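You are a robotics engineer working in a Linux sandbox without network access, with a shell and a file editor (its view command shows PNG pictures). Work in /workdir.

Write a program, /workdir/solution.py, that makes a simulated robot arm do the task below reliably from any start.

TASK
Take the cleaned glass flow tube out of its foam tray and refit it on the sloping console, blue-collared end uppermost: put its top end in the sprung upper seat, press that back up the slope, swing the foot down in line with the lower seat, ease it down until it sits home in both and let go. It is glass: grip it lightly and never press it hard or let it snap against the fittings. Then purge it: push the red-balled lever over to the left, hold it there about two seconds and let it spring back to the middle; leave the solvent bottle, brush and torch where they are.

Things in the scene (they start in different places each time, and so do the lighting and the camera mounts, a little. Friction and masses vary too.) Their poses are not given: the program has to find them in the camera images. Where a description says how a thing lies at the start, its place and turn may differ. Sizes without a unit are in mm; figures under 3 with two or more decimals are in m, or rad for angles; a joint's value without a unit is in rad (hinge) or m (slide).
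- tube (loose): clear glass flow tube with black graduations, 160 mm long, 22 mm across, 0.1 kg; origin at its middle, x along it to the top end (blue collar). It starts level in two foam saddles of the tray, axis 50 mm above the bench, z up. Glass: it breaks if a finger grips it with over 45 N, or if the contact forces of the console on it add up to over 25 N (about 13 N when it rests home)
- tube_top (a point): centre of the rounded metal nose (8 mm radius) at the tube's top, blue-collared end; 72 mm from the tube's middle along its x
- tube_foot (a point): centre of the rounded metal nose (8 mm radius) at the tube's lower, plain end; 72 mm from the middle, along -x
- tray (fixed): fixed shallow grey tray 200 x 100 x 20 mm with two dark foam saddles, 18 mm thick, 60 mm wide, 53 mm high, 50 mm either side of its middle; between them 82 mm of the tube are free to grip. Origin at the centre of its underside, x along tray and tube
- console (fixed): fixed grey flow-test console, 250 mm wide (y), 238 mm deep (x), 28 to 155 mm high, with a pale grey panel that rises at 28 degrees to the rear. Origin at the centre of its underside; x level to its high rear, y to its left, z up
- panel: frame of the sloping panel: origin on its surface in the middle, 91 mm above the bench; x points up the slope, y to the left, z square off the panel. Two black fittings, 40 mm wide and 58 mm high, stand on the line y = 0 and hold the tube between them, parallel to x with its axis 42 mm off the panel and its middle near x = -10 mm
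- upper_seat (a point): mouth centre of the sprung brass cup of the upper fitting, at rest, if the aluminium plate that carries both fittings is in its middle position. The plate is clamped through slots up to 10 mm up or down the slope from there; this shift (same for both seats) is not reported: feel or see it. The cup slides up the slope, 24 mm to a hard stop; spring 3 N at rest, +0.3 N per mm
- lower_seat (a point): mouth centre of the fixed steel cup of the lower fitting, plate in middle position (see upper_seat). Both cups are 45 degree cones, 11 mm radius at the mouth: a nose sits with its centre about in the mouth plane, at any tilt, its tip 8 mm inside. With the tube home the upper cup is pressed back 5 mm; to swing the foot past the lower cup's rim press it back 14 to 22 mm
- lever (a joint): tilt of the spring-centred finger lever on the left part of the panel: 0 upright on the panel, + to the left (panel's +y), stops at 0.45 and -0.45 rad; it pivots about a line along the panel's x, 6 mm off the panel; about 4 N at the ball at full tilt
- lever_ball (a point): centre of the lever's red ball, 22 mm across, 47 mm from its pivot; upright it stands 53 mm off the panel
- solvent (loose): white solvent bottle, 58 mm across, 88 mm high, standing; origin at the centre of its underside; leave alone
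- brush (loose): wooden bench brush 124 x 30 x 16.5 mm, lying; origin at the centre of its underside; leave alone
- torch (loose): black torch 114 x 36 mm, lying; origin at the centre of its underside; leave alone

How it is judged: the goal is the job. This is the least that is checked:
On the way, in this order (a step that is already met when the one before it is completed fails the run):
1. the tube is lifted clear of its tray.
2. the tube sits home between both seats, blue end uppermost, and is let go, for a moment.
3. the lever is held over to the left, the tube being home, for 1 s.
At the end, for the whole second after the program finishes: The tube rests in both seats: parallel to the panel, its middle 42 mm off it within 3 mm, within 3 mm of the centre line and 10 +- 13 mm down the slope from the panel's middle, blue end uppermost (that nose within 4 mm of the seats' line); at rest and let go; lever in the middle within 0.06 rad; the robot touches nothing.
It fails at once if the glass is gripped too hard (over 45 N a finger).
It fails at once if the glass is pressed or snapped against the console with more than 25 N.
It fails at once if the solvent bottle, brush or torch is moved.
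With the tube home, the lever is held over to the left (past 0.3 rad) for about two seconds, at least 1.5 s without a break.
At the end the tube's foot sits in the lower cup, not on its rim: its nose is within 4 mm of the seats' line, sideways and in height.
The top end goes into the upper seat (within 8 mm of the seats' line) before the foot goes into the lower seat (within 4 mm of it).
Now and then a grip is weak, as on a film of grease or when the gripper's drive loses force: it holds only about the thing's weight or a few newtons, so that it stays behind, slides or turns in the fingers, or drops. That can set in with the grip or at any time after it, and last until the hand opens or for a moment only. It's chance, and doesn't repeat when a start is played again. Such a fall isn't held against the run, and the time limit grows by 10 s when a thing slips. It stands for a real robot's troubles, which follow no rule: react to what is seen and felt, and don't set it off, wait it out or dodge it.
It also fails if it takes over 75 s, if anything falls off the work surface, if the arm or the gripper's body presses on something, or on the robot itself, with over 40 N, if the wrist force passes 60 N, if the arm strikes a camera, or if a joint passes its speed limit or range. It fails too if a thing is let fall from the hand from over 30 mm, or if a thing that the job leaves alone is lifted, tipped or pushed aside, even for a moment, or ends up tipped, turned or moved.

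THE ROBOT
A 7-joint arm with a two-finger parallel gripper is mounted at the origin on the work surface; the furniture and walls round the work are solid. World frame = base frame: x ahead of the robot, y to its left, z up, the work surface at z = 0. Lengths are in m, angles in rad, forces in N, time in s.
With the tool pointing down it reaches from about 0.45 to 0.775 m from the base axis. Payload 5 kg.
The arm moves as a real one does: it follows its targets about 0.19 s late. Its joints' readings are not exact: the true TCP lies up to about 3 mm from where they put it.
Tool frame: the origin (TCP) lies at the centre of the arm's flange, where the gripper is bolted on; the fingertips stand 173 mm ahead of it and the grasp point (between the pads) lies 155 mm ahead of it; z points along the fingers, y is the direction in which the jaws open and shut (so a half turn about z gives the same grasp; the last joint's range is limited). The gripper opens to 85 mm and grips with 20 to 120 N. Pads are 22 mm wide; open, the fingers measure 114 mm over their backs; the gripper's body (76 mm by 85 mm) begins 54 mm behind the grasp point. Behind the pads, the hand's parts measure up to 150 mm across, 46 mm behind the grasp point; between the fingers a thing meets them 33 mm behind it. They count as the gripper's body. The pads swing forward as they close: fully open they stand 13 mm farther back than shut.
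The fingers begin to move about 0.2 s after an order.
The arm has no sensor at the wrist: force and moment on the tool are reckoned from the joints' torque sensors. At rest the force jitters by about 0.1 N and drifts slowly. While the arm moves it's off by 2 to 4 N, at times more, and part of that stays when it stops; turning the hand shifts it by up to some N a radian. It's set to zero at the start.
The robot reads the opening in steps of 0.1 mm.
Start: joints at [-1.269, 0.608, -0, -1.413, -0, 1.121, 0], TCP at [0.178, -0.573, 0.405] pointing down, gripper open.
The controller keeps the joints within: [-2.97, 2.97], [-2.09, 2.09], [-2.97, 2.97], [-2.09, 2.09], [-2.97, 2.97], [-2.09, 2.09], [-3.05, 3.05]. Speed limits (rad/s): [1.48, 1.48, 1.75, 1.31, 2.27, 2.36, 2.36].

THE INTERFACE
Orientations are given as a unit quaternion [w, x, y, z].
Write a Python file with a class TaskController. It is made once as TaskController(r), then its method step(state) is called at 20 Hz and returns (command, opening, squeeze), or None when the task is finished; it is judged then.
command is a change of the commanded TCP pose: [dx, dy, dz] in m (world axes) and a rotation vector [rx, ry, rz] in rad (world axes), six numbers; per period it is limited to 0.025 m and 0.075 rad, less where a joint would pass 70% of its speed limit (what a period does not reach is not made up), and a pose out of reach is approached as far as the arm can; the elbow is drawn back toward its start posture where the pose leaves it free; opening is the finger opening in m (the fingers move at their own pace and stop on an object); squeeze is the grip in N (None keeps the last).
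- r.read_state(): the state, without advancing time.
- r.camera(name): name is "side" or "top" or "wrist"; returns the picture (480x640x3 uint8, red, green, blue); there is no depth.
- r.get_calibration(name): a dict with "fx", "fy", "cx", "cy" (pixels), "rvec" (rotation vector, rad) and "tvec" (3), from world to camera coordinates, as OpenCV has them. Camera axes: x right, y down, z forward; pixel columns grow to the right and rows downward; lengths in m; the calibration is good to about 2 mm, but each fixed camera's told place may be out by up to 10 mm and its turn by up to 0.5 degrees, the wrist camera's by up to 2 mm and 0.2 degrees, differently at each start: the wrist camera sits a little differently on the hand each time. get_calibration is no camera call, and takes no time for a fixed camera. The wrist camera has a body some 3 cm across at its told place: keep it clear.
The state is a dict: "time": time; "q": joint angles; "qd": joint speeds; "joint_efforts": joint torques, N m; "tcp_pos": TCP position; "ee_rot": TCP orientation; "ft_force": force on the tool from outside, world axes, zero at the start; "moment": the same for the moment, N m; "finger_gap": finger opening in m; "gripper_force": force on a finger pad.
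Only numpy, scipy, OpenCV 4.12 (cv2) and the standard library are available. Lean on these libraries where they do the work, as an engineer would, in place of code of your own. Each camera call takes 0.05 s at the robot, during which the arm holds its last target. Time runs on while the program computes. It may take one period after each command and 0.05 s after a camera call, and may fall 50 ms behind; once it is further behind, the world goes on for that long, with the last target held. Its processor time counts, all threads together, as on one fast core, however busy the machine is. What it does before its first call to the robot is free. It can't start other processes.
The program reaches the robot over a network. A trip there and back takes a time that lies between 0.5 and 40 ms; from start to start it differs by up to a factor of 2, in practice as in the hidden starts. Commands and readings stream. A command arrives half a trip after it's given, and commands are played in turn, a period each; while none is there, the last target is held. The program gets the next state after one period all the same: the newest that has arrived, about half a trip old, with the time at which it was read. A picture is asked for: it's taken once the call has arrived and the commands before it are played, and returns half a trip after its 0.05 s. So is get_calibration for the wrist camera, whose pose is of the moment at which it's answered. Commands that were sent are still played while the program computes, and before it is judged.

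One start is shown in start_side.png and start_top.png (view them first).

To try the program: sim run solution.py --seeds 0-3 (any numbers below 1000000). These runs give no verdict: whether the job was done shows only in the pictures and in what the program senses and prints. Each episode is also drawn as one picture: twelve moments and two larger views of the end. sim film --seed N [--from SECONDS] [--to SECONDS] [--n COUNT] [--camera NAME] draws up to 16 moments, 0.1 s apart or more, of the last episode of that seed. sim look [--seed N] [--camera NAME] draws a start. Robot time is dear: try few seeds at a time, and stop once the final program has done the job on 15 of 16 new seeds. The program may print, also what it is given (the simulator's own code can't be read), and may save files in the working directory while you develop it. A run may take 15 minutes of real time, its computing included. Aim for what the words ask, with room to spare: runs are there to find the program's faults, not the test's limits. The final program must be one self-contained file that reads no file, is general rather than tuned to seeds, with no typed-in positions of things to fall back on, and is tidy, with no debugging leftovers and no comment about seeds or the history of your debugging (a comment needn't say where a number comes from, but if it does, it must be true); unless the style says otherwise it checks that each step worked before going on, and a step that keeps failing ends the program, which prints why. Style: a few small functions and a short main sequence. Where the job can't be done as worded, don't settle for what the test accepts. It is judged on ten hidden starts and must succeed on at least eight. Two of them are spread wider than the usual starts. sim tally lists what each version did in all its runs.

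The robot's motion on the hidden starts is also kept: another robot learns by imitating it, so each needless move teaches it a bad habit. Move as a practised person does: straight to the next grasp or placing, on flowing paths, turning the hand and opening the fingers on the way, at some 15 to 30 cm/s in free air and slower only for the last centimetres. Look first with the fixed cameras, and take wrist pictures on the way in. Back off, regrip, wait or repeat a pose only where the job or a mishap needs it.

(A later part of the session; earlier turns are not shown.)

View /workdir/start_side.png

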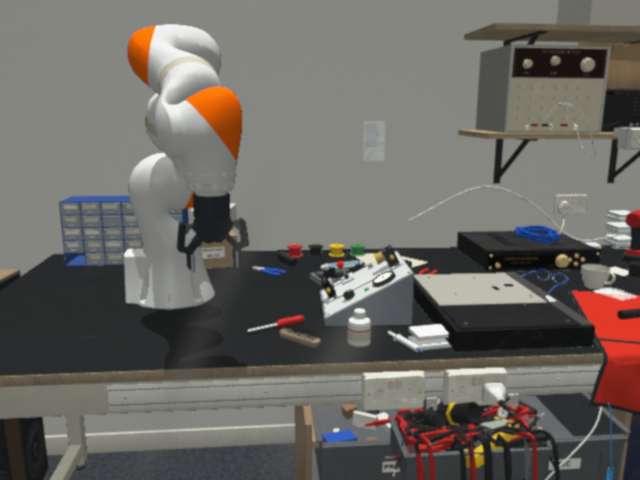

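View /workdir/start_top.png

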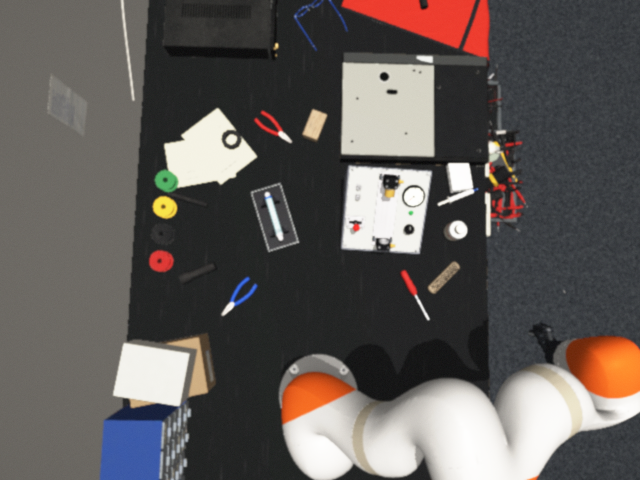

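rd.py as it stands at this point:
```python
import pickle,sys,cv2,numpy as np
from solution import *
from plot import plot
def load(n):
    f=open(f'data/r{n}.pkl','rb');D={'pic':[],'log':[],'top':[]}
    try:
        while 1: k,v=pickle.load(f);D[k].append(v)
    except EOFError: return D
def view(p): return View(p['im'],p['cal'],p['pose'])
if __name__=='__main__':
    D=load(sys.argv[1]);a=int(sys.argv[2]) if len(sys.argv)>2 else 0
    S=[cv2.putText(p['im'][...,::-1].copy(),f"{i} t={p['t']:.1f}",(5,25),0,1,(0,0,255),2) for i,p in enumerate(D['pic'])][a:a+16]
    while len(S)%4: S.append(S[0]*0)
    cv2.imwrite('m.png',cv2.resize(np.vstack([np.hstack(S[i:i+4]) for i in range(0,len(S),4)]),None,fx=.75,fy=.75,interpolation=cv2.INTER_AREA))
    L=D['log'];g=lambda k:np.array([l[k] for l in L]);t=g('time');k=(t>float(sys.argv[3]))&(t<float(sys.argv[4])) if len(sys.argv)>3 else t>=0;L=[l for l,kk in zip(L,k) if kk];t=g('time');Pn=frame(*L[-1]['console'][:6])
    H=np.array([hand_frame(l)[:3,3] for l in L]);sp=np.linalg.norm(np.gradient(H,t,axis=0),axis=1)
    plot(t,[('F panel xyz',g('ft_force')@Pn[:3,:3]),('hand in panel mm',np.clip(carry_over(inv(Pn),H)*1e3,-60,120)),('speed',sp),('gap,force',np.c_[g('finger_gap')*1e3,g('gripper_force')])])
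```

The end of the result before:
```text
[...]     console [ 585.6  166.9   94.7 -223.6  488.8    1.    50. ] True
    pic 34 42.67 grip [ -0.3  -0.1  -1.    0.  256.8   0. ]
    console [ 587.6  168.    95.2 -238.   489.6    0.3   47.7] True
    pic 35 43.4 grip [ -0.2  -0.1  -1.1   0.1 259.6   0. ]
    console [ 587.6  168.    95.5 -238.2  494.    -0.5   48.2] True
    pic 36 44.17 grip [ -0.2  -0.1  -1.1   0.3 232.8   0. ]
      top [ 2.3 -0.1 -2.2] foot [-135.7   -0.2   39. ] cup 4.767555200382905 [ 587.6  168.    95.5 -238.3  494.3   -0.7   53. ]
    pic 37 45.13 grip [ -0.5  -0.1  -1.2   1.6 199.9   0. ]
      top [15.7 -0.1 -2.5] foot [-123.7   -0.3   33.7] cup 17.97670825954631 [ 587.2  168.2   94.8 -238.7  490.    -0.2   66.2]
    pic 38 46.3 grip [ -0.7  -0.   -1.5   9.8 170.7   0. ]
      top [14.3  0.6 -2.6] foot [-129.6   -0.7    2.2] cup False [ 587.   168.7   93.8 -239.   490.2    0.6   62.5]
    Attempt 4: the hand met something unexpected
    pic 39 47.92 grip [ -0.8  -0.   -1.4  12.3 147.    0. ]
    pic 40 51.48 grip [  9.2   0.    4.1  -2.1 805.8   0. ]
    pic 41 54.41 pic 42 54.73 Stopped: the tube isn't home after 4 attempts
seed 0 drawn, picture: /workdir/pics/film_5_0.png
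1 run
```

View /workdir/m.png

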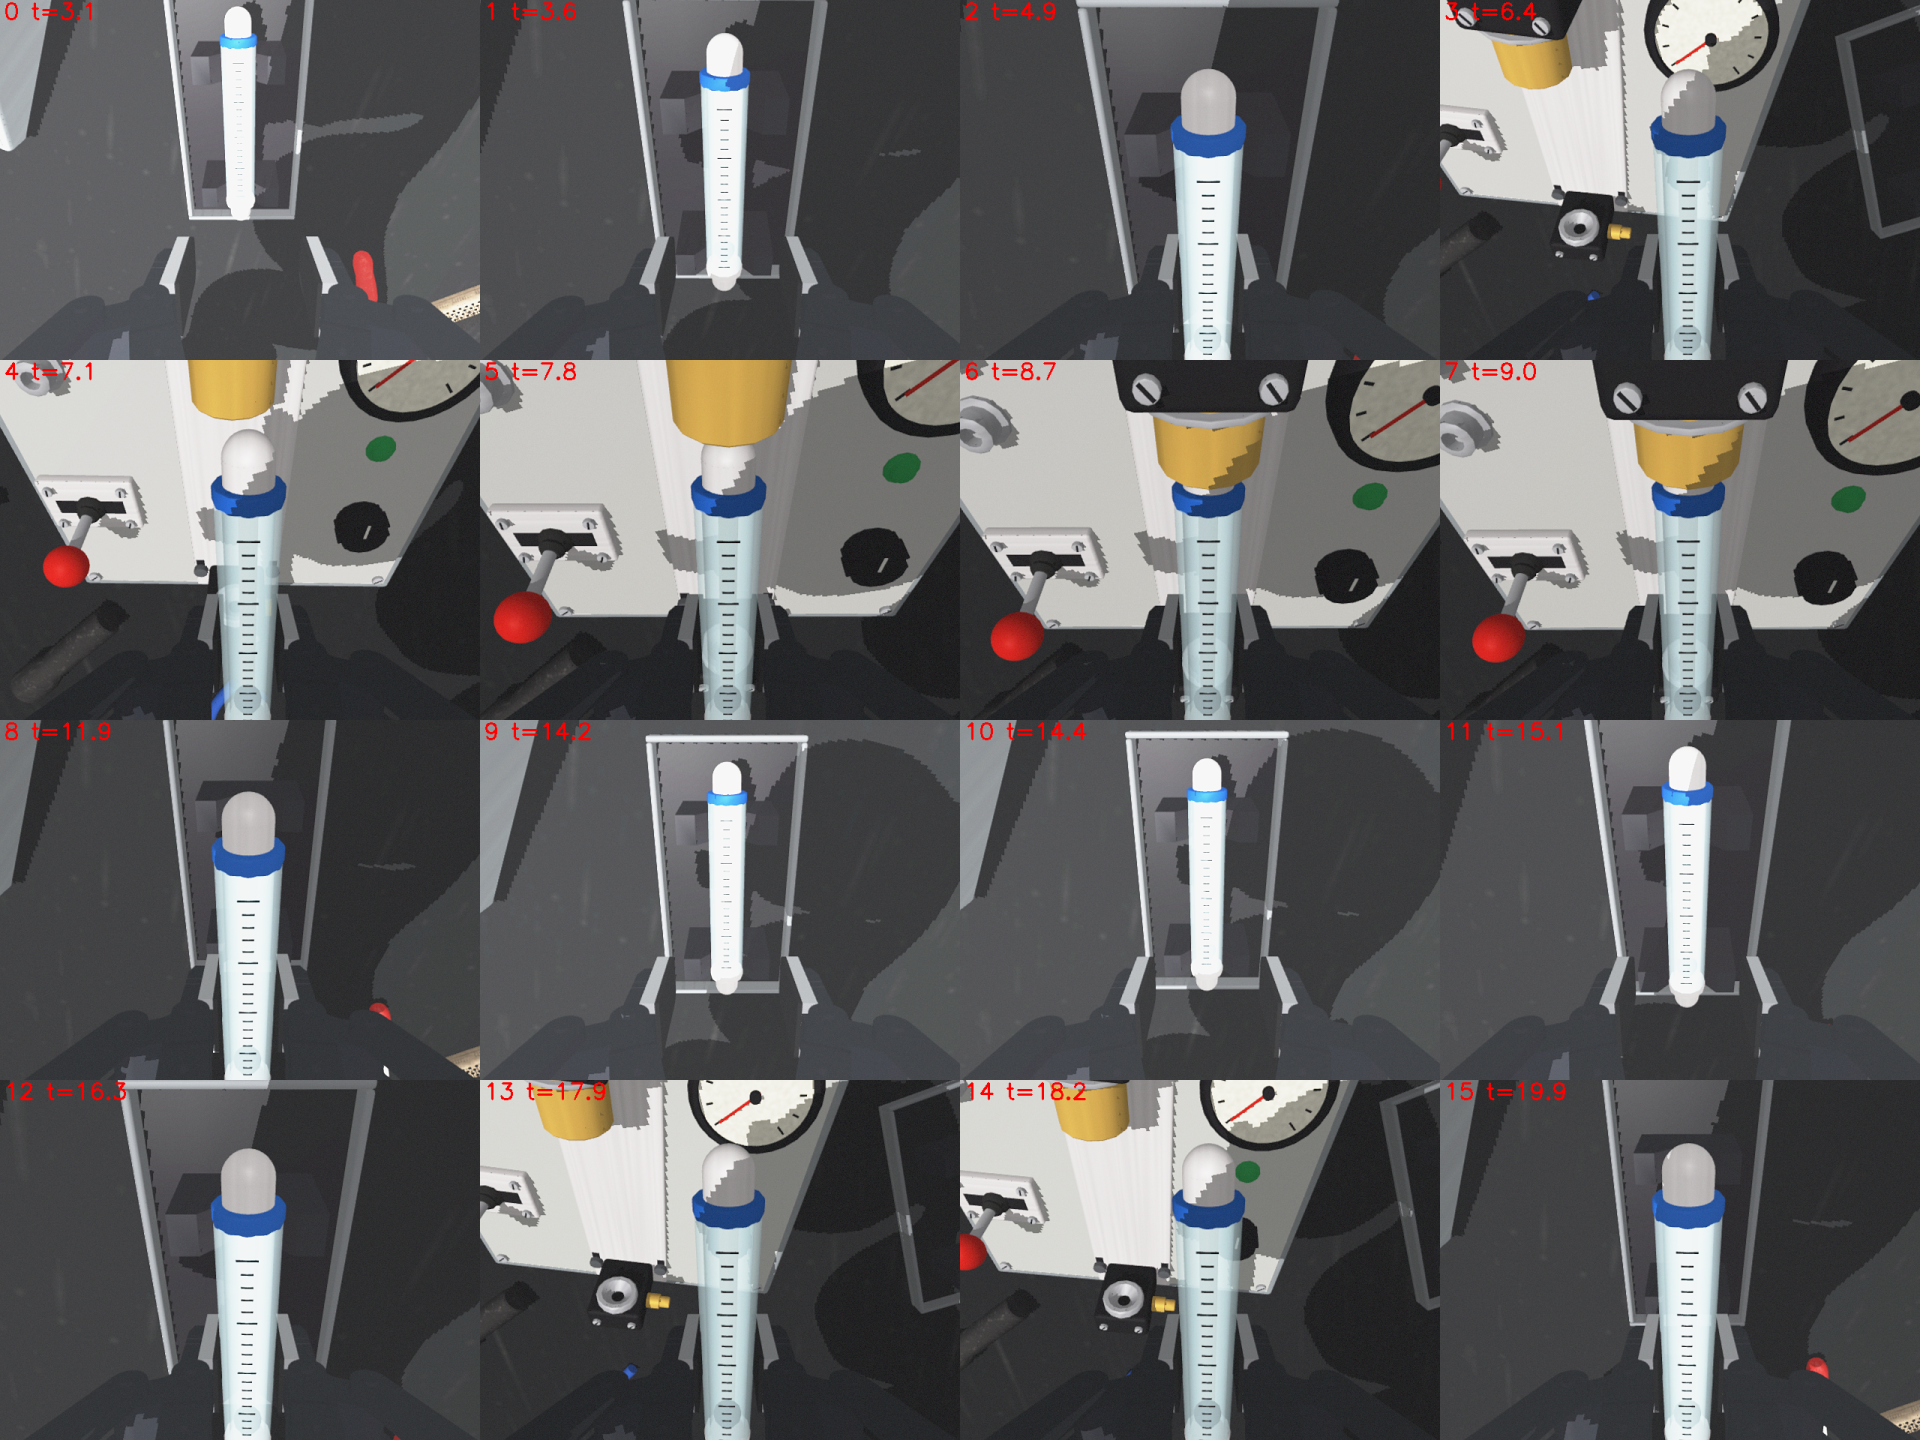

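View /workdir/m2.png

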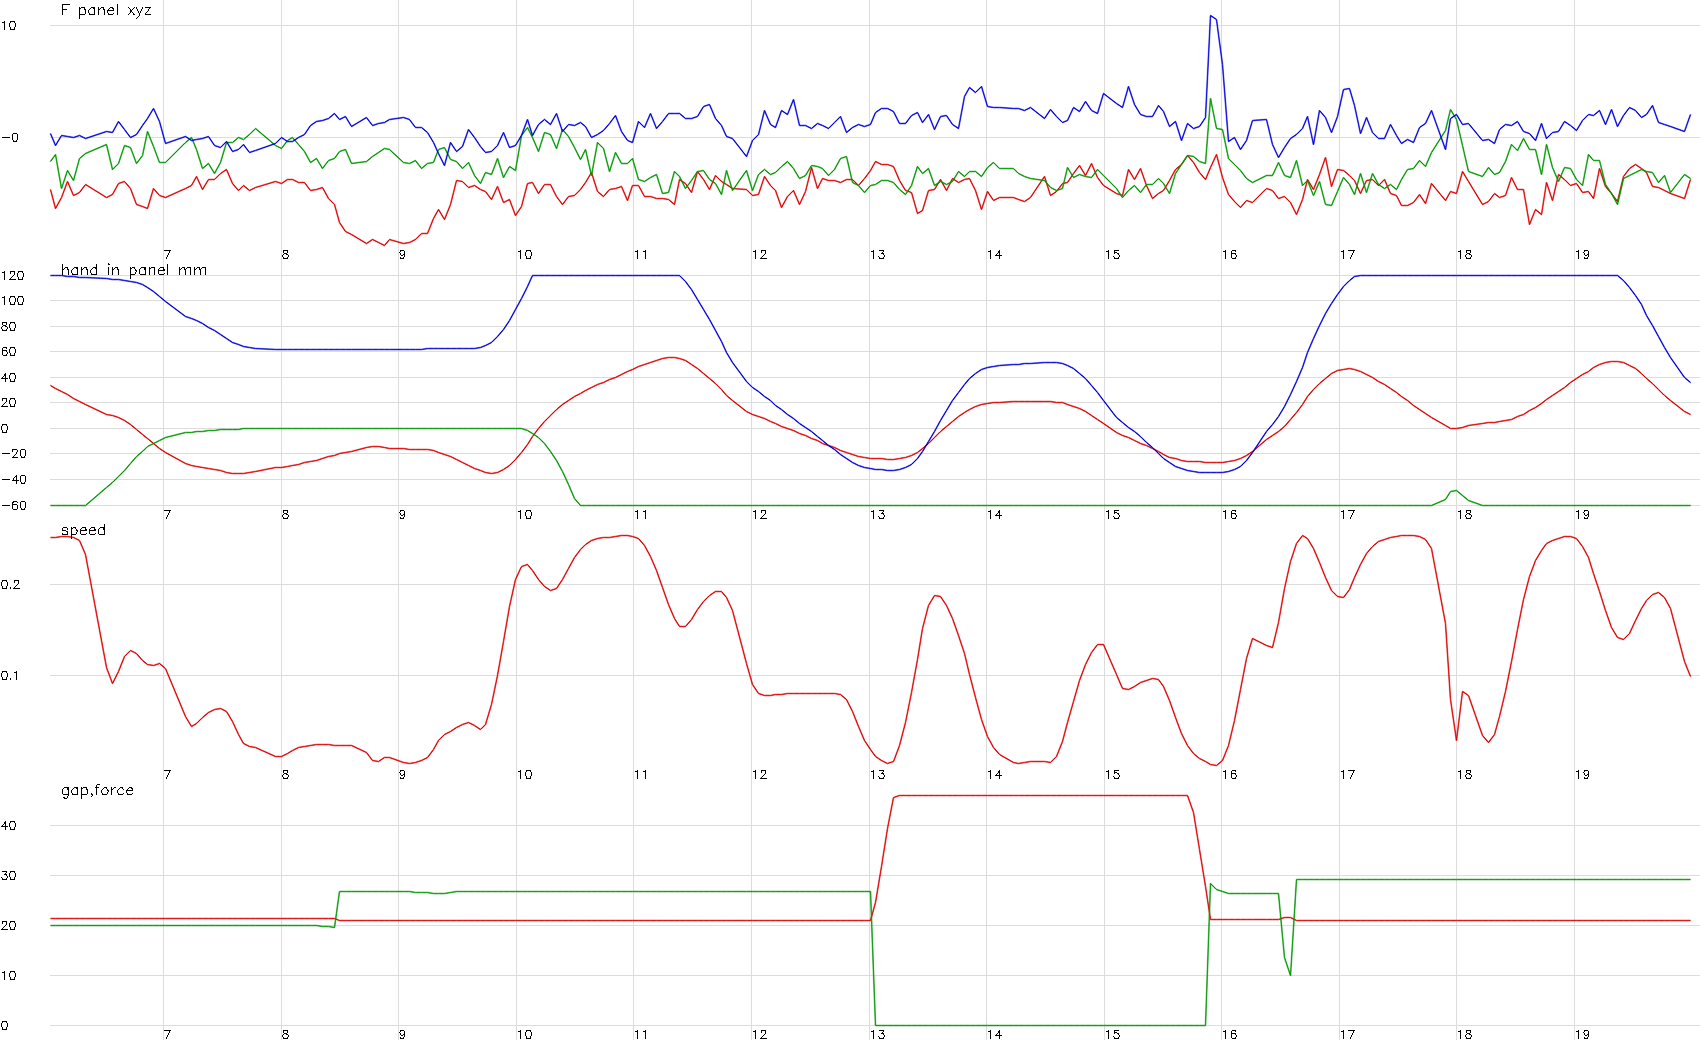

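```bash
cd /workdir; python3 rd.py 1 20 26 39
```

View /workdir/m.png

View /workdir/m2.png

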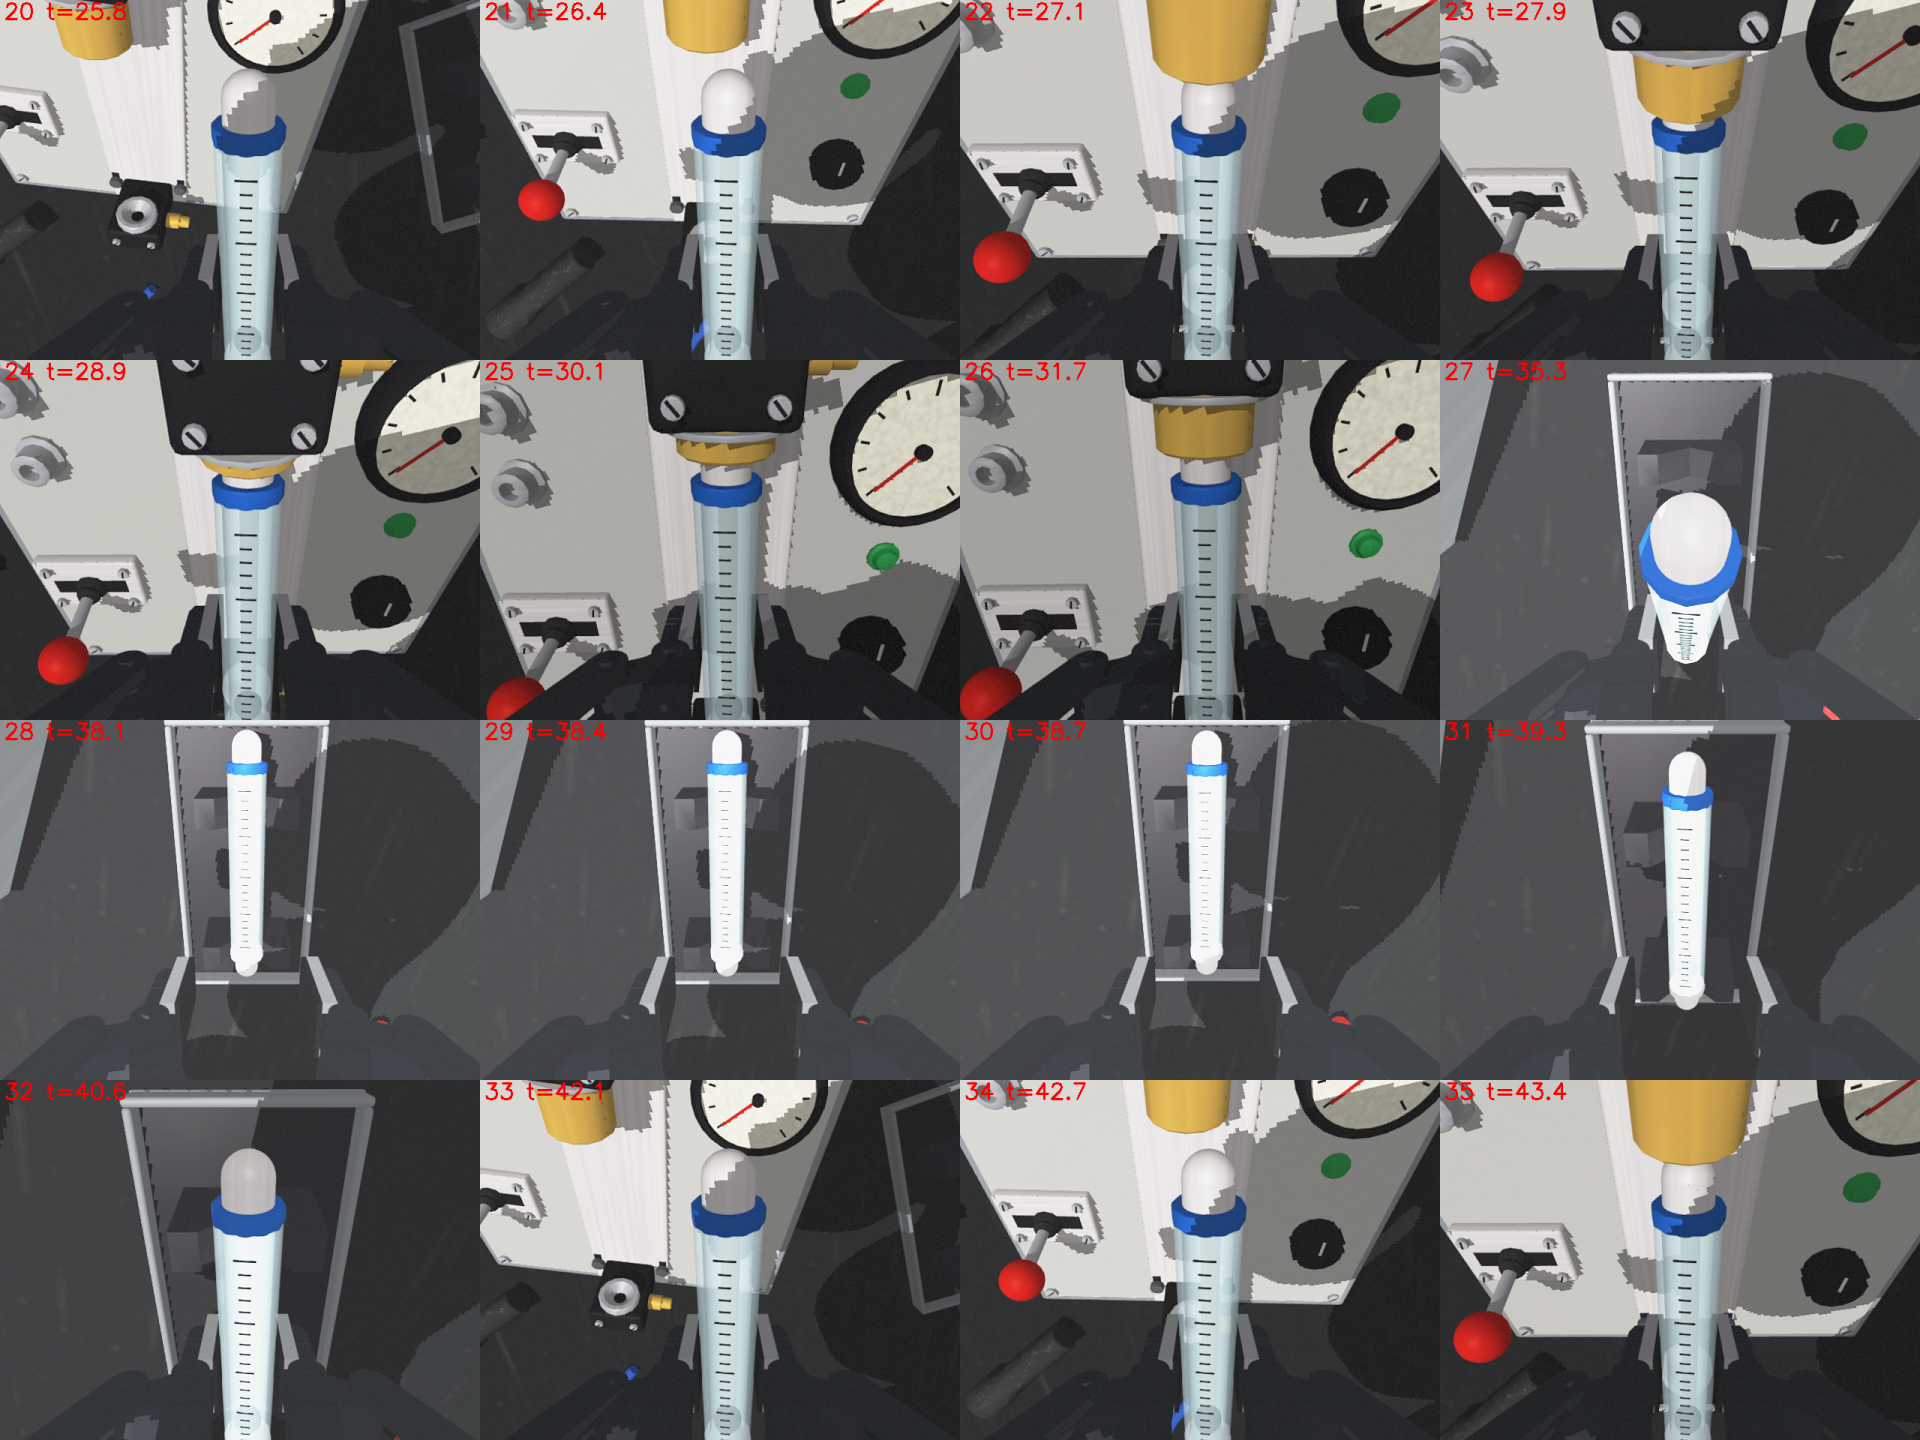

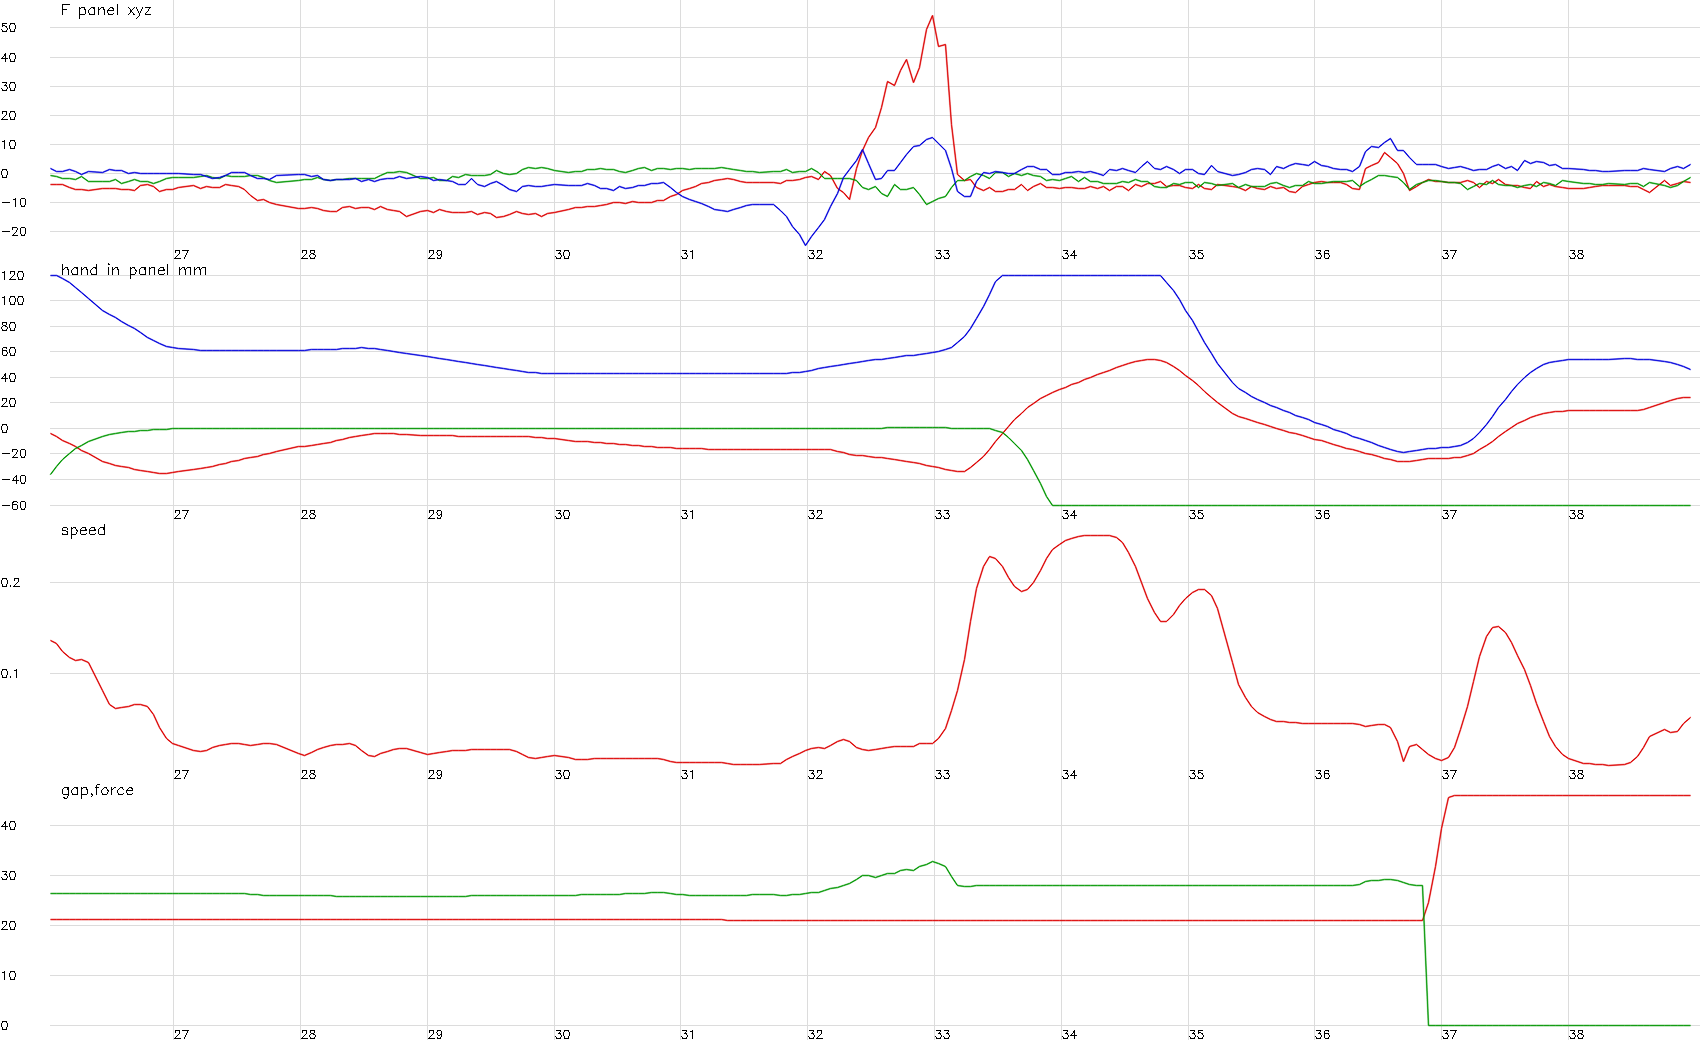

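```bash
cd /workdir; cat > t7.py <<'E'
from rd import *
from scipy.signal import find_peaks
np.set_printoptions(precision=2,suppress=True,linewidth=200)
P,L=pickle.load(open('data/p0.pkl','rb'));mt,Q,o=pickle.load(open('data/ba.pkl','rb'))
def marks(v,T):
    xs=np.arange(-.06,.056,.00005);pts=carry_over(T,np.c_[xs,0*xs,0*xs+.0111]);uv=v.project(pts)
    g=np.mean([v.colours(uv+[k,0])[1] for k in(-2,-1,0,1,2)],0);g=cv2.GaussianBlur(g[None],(0,0),5)[0]
    k,_=find_peaks(-g,prominence=12);k=k[v.inside(uv[k],4)];return xs[k],uv[k]
D=load(1)
for i in (0,1,11):
    v=view(D['pic'][i]);p=fit_tube(v,spot_tube(v)[0],[.02,.02,.02,.1,.003]);x,uv=marks(v,frame(*p));print(i,p*1e3,np.polyfit(np.arange(len(x)),x*1e3,1),len(x),x[[0,-1]]*1e3)
for i in (2,5,22,23,24,25,26):
    q=D['pic'][i];v=View(q['im'],q['cal'],q['mount']);p=fit_tube(v,np.array([0,0,-.001,0,.24,0]),[.01,.003,.01,.01,.2],(16,10,4,2));x,uv=marks(v,frame(*p));x=x[::-1];uv=uv[::-1]
    n=np.round((x[0]-x)/.004);print(i,p*1e3,x[0]*1e3,(np.diff(x)*1e3))
    X=np.c_[.05-.004*n,0*n,0*n+.0111]
    s=least_squares(lambda a:v.project(carry_over(frame(a[0],p[1],a[1],p[3],a[2]),X))[:,1]-uv[:,1],[0,0,.25],x_scale=[.001,.001,.01],loss='soft_l1',f_scale=.3);print('    ',s.x*1e3,s.fun.std(),(carry_over(frame(s.x[0],0,s.x[1],0,s.x[2])-frame(*p),NOSES)*1e3).ravel())
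E
python3 t7.py
```

```text
0 [ 515.81 -101.62   52.49  233.5     0.19    0.  ] [  6.   -43.94] 17 [-44.45  49.55]
1 [ 514.91 -100.15   52.33  233.28    0.58    0.  ] [  5.   -50.44] 21 [-50.45  49.5 ]
11 [ 515.1  -100.14   52.32  233.13    0.52    0.  ] [  4.99 -50.4 ] 21 [-50.35  49.5 ]
2 [  0.15   0.    -1.1    0.93 270.73   0.  ] 49.45000000000313 [-5.1  -5.05 -5.1  -5.   -5.1  -5.05 -5.1  -5.05 -5.15 -5.15 -5.05 -5.1  -5.05 -5.2  -5.   -5.2  -5.05 -5.15]
     [ -0.09  -0.98 276.43] 2.8642322770803683 [-0.35 -0.07  0.51 -0.13  0.06 -0.28]
5 [ -0.25  -0.04  -1.3    0.52 261.55   0.  ] 49.40000000000314 [-5.05 -5.05 -5.1  -5.05 -5.   -5.1  -5.   -5.1  -5.05 -5.05 -5.   -5.   -5.05 -5.15 -5.   -5.   -4.95 -5.05]
     [ -0.41  -0.92 268.11] 2.9215119274567947 [-0.28  0.    0.83 -0.04  0.07 -0.08]
22 [ -0.29  -0.06  -0.95   0.27 253.68   0.  ] 49.45000000000313 [-5.1  -5.05 -5.05 -5.   -5.05 -5.05 -5.05 -5.   -5.05 -5.   -5.05 -5.   -5.05 -5.   -5.   -5.05 -5.   -4.95]
     [ -0.34  -0.64 262.62] 2.96949208801713 [-0.22  0.04  0.93  0.11  0.08 -0.32]
23 [ -0.27  -0.07  -0.95   0.53 227.36   0.  ] 49.45000000000313 [-5.05 -5.05 -5.05 -5.05 -5.05 -5.   -5.05 -5.05 -5.05 -5.   -5.05 -4.95 -5.05 -5.05 -5.05 -5.05 -4.9  -5.1 ]
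     [ -0.38  -0.69 235.76] 3.0587299160604546 [-0.25  0.03  0.85  0.02  0.1  -0.33]
24 [ -0.49  -0.05  -1.1    1.96 196.56   0.  ] 49.50000000000314 [-5.1  -5.05 -5.   -5.05 -5.05 -5.05 -5.   -5.05 -5.05 -5.   -5.   -5.05 -5.   -5.   -5.   -5.1  -4.95]
     [ -4.29  -5.68 141.49] 3.0821751936575024 [-3.14 -0.09 -8.49 -4.47  0.19 -0.67]
25 [ -0.72  -0.    -1.22  10.24 165.77   0.  ] 49.50000000000314 [-5.05 -5.1  -5.   -5.05 -5.05 -5.05 -5.05 -5.   -5.   -5.1  -5.   -5.   -5.   -5.1  -4.95 -5.05 -5.1 ]
     [ -4.21  -5.3  112.1 ] 3.1039782856381892 [-2.95 -0.73 -7.9  -4.03  0.73 -0.25]
26 [ -0.88  -0.02  -1.27  12.55 143.69   0.  ] 49.50000000000314 [-5.05 -5.05 -5.   -5.05 -5.05 -5.05 -5.   -5.   -5.05 -5.   -5.   -5.   -5.1  -5.   -4.95 -5.05 -5.  ]
     [-4.48 -5.6  86.16] 3.1947311197887664 [-3.12 -0.88 -8.45 -4.08  0.91 -0.22]
```

```bash
cd /workdir; sed -i 's/(x\[0\]-x)\/.004/(x[0]-x)\/.005/; s/.05-.004\*n/.0495-.005*n/' t7.py; python3 t7.py | grep '^    '
```

```text
     [  0.19  -0.09 264.41] 0.08186108674211573 [ 0.15 -0.07  0.57 -0.09  0.06  1.45]
     [  0.3    0.09 265.79] 0.07647446801125758 [0.47 0.   1.68 0.63 0.07 1.09]
     [  0.23   0.23 258.82] 0.05021087267612431 [0.43 0.04 1.54 0.61 0.08 0.82]
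     [  0.18   0.14 231.27] 0.06021017103551441 [0.38 0.03 1.37 0.51 0.1  0.82]
     [  0.03   0.02 201.85] 0.060104002559603666 [ 0.44 -0.09  1.49  0.59  0.19  0.75]
     [ -0.25  -0.11 170.08] 0.07702087951239923 [ 0.42 -0.73  1.42  0.52  0.73  0.81]
     [ -0.48  -0.37 148.11] 0.06042528621318829 [ 0.36 -0.88  1.21  0.44  0.91  0.58]
```

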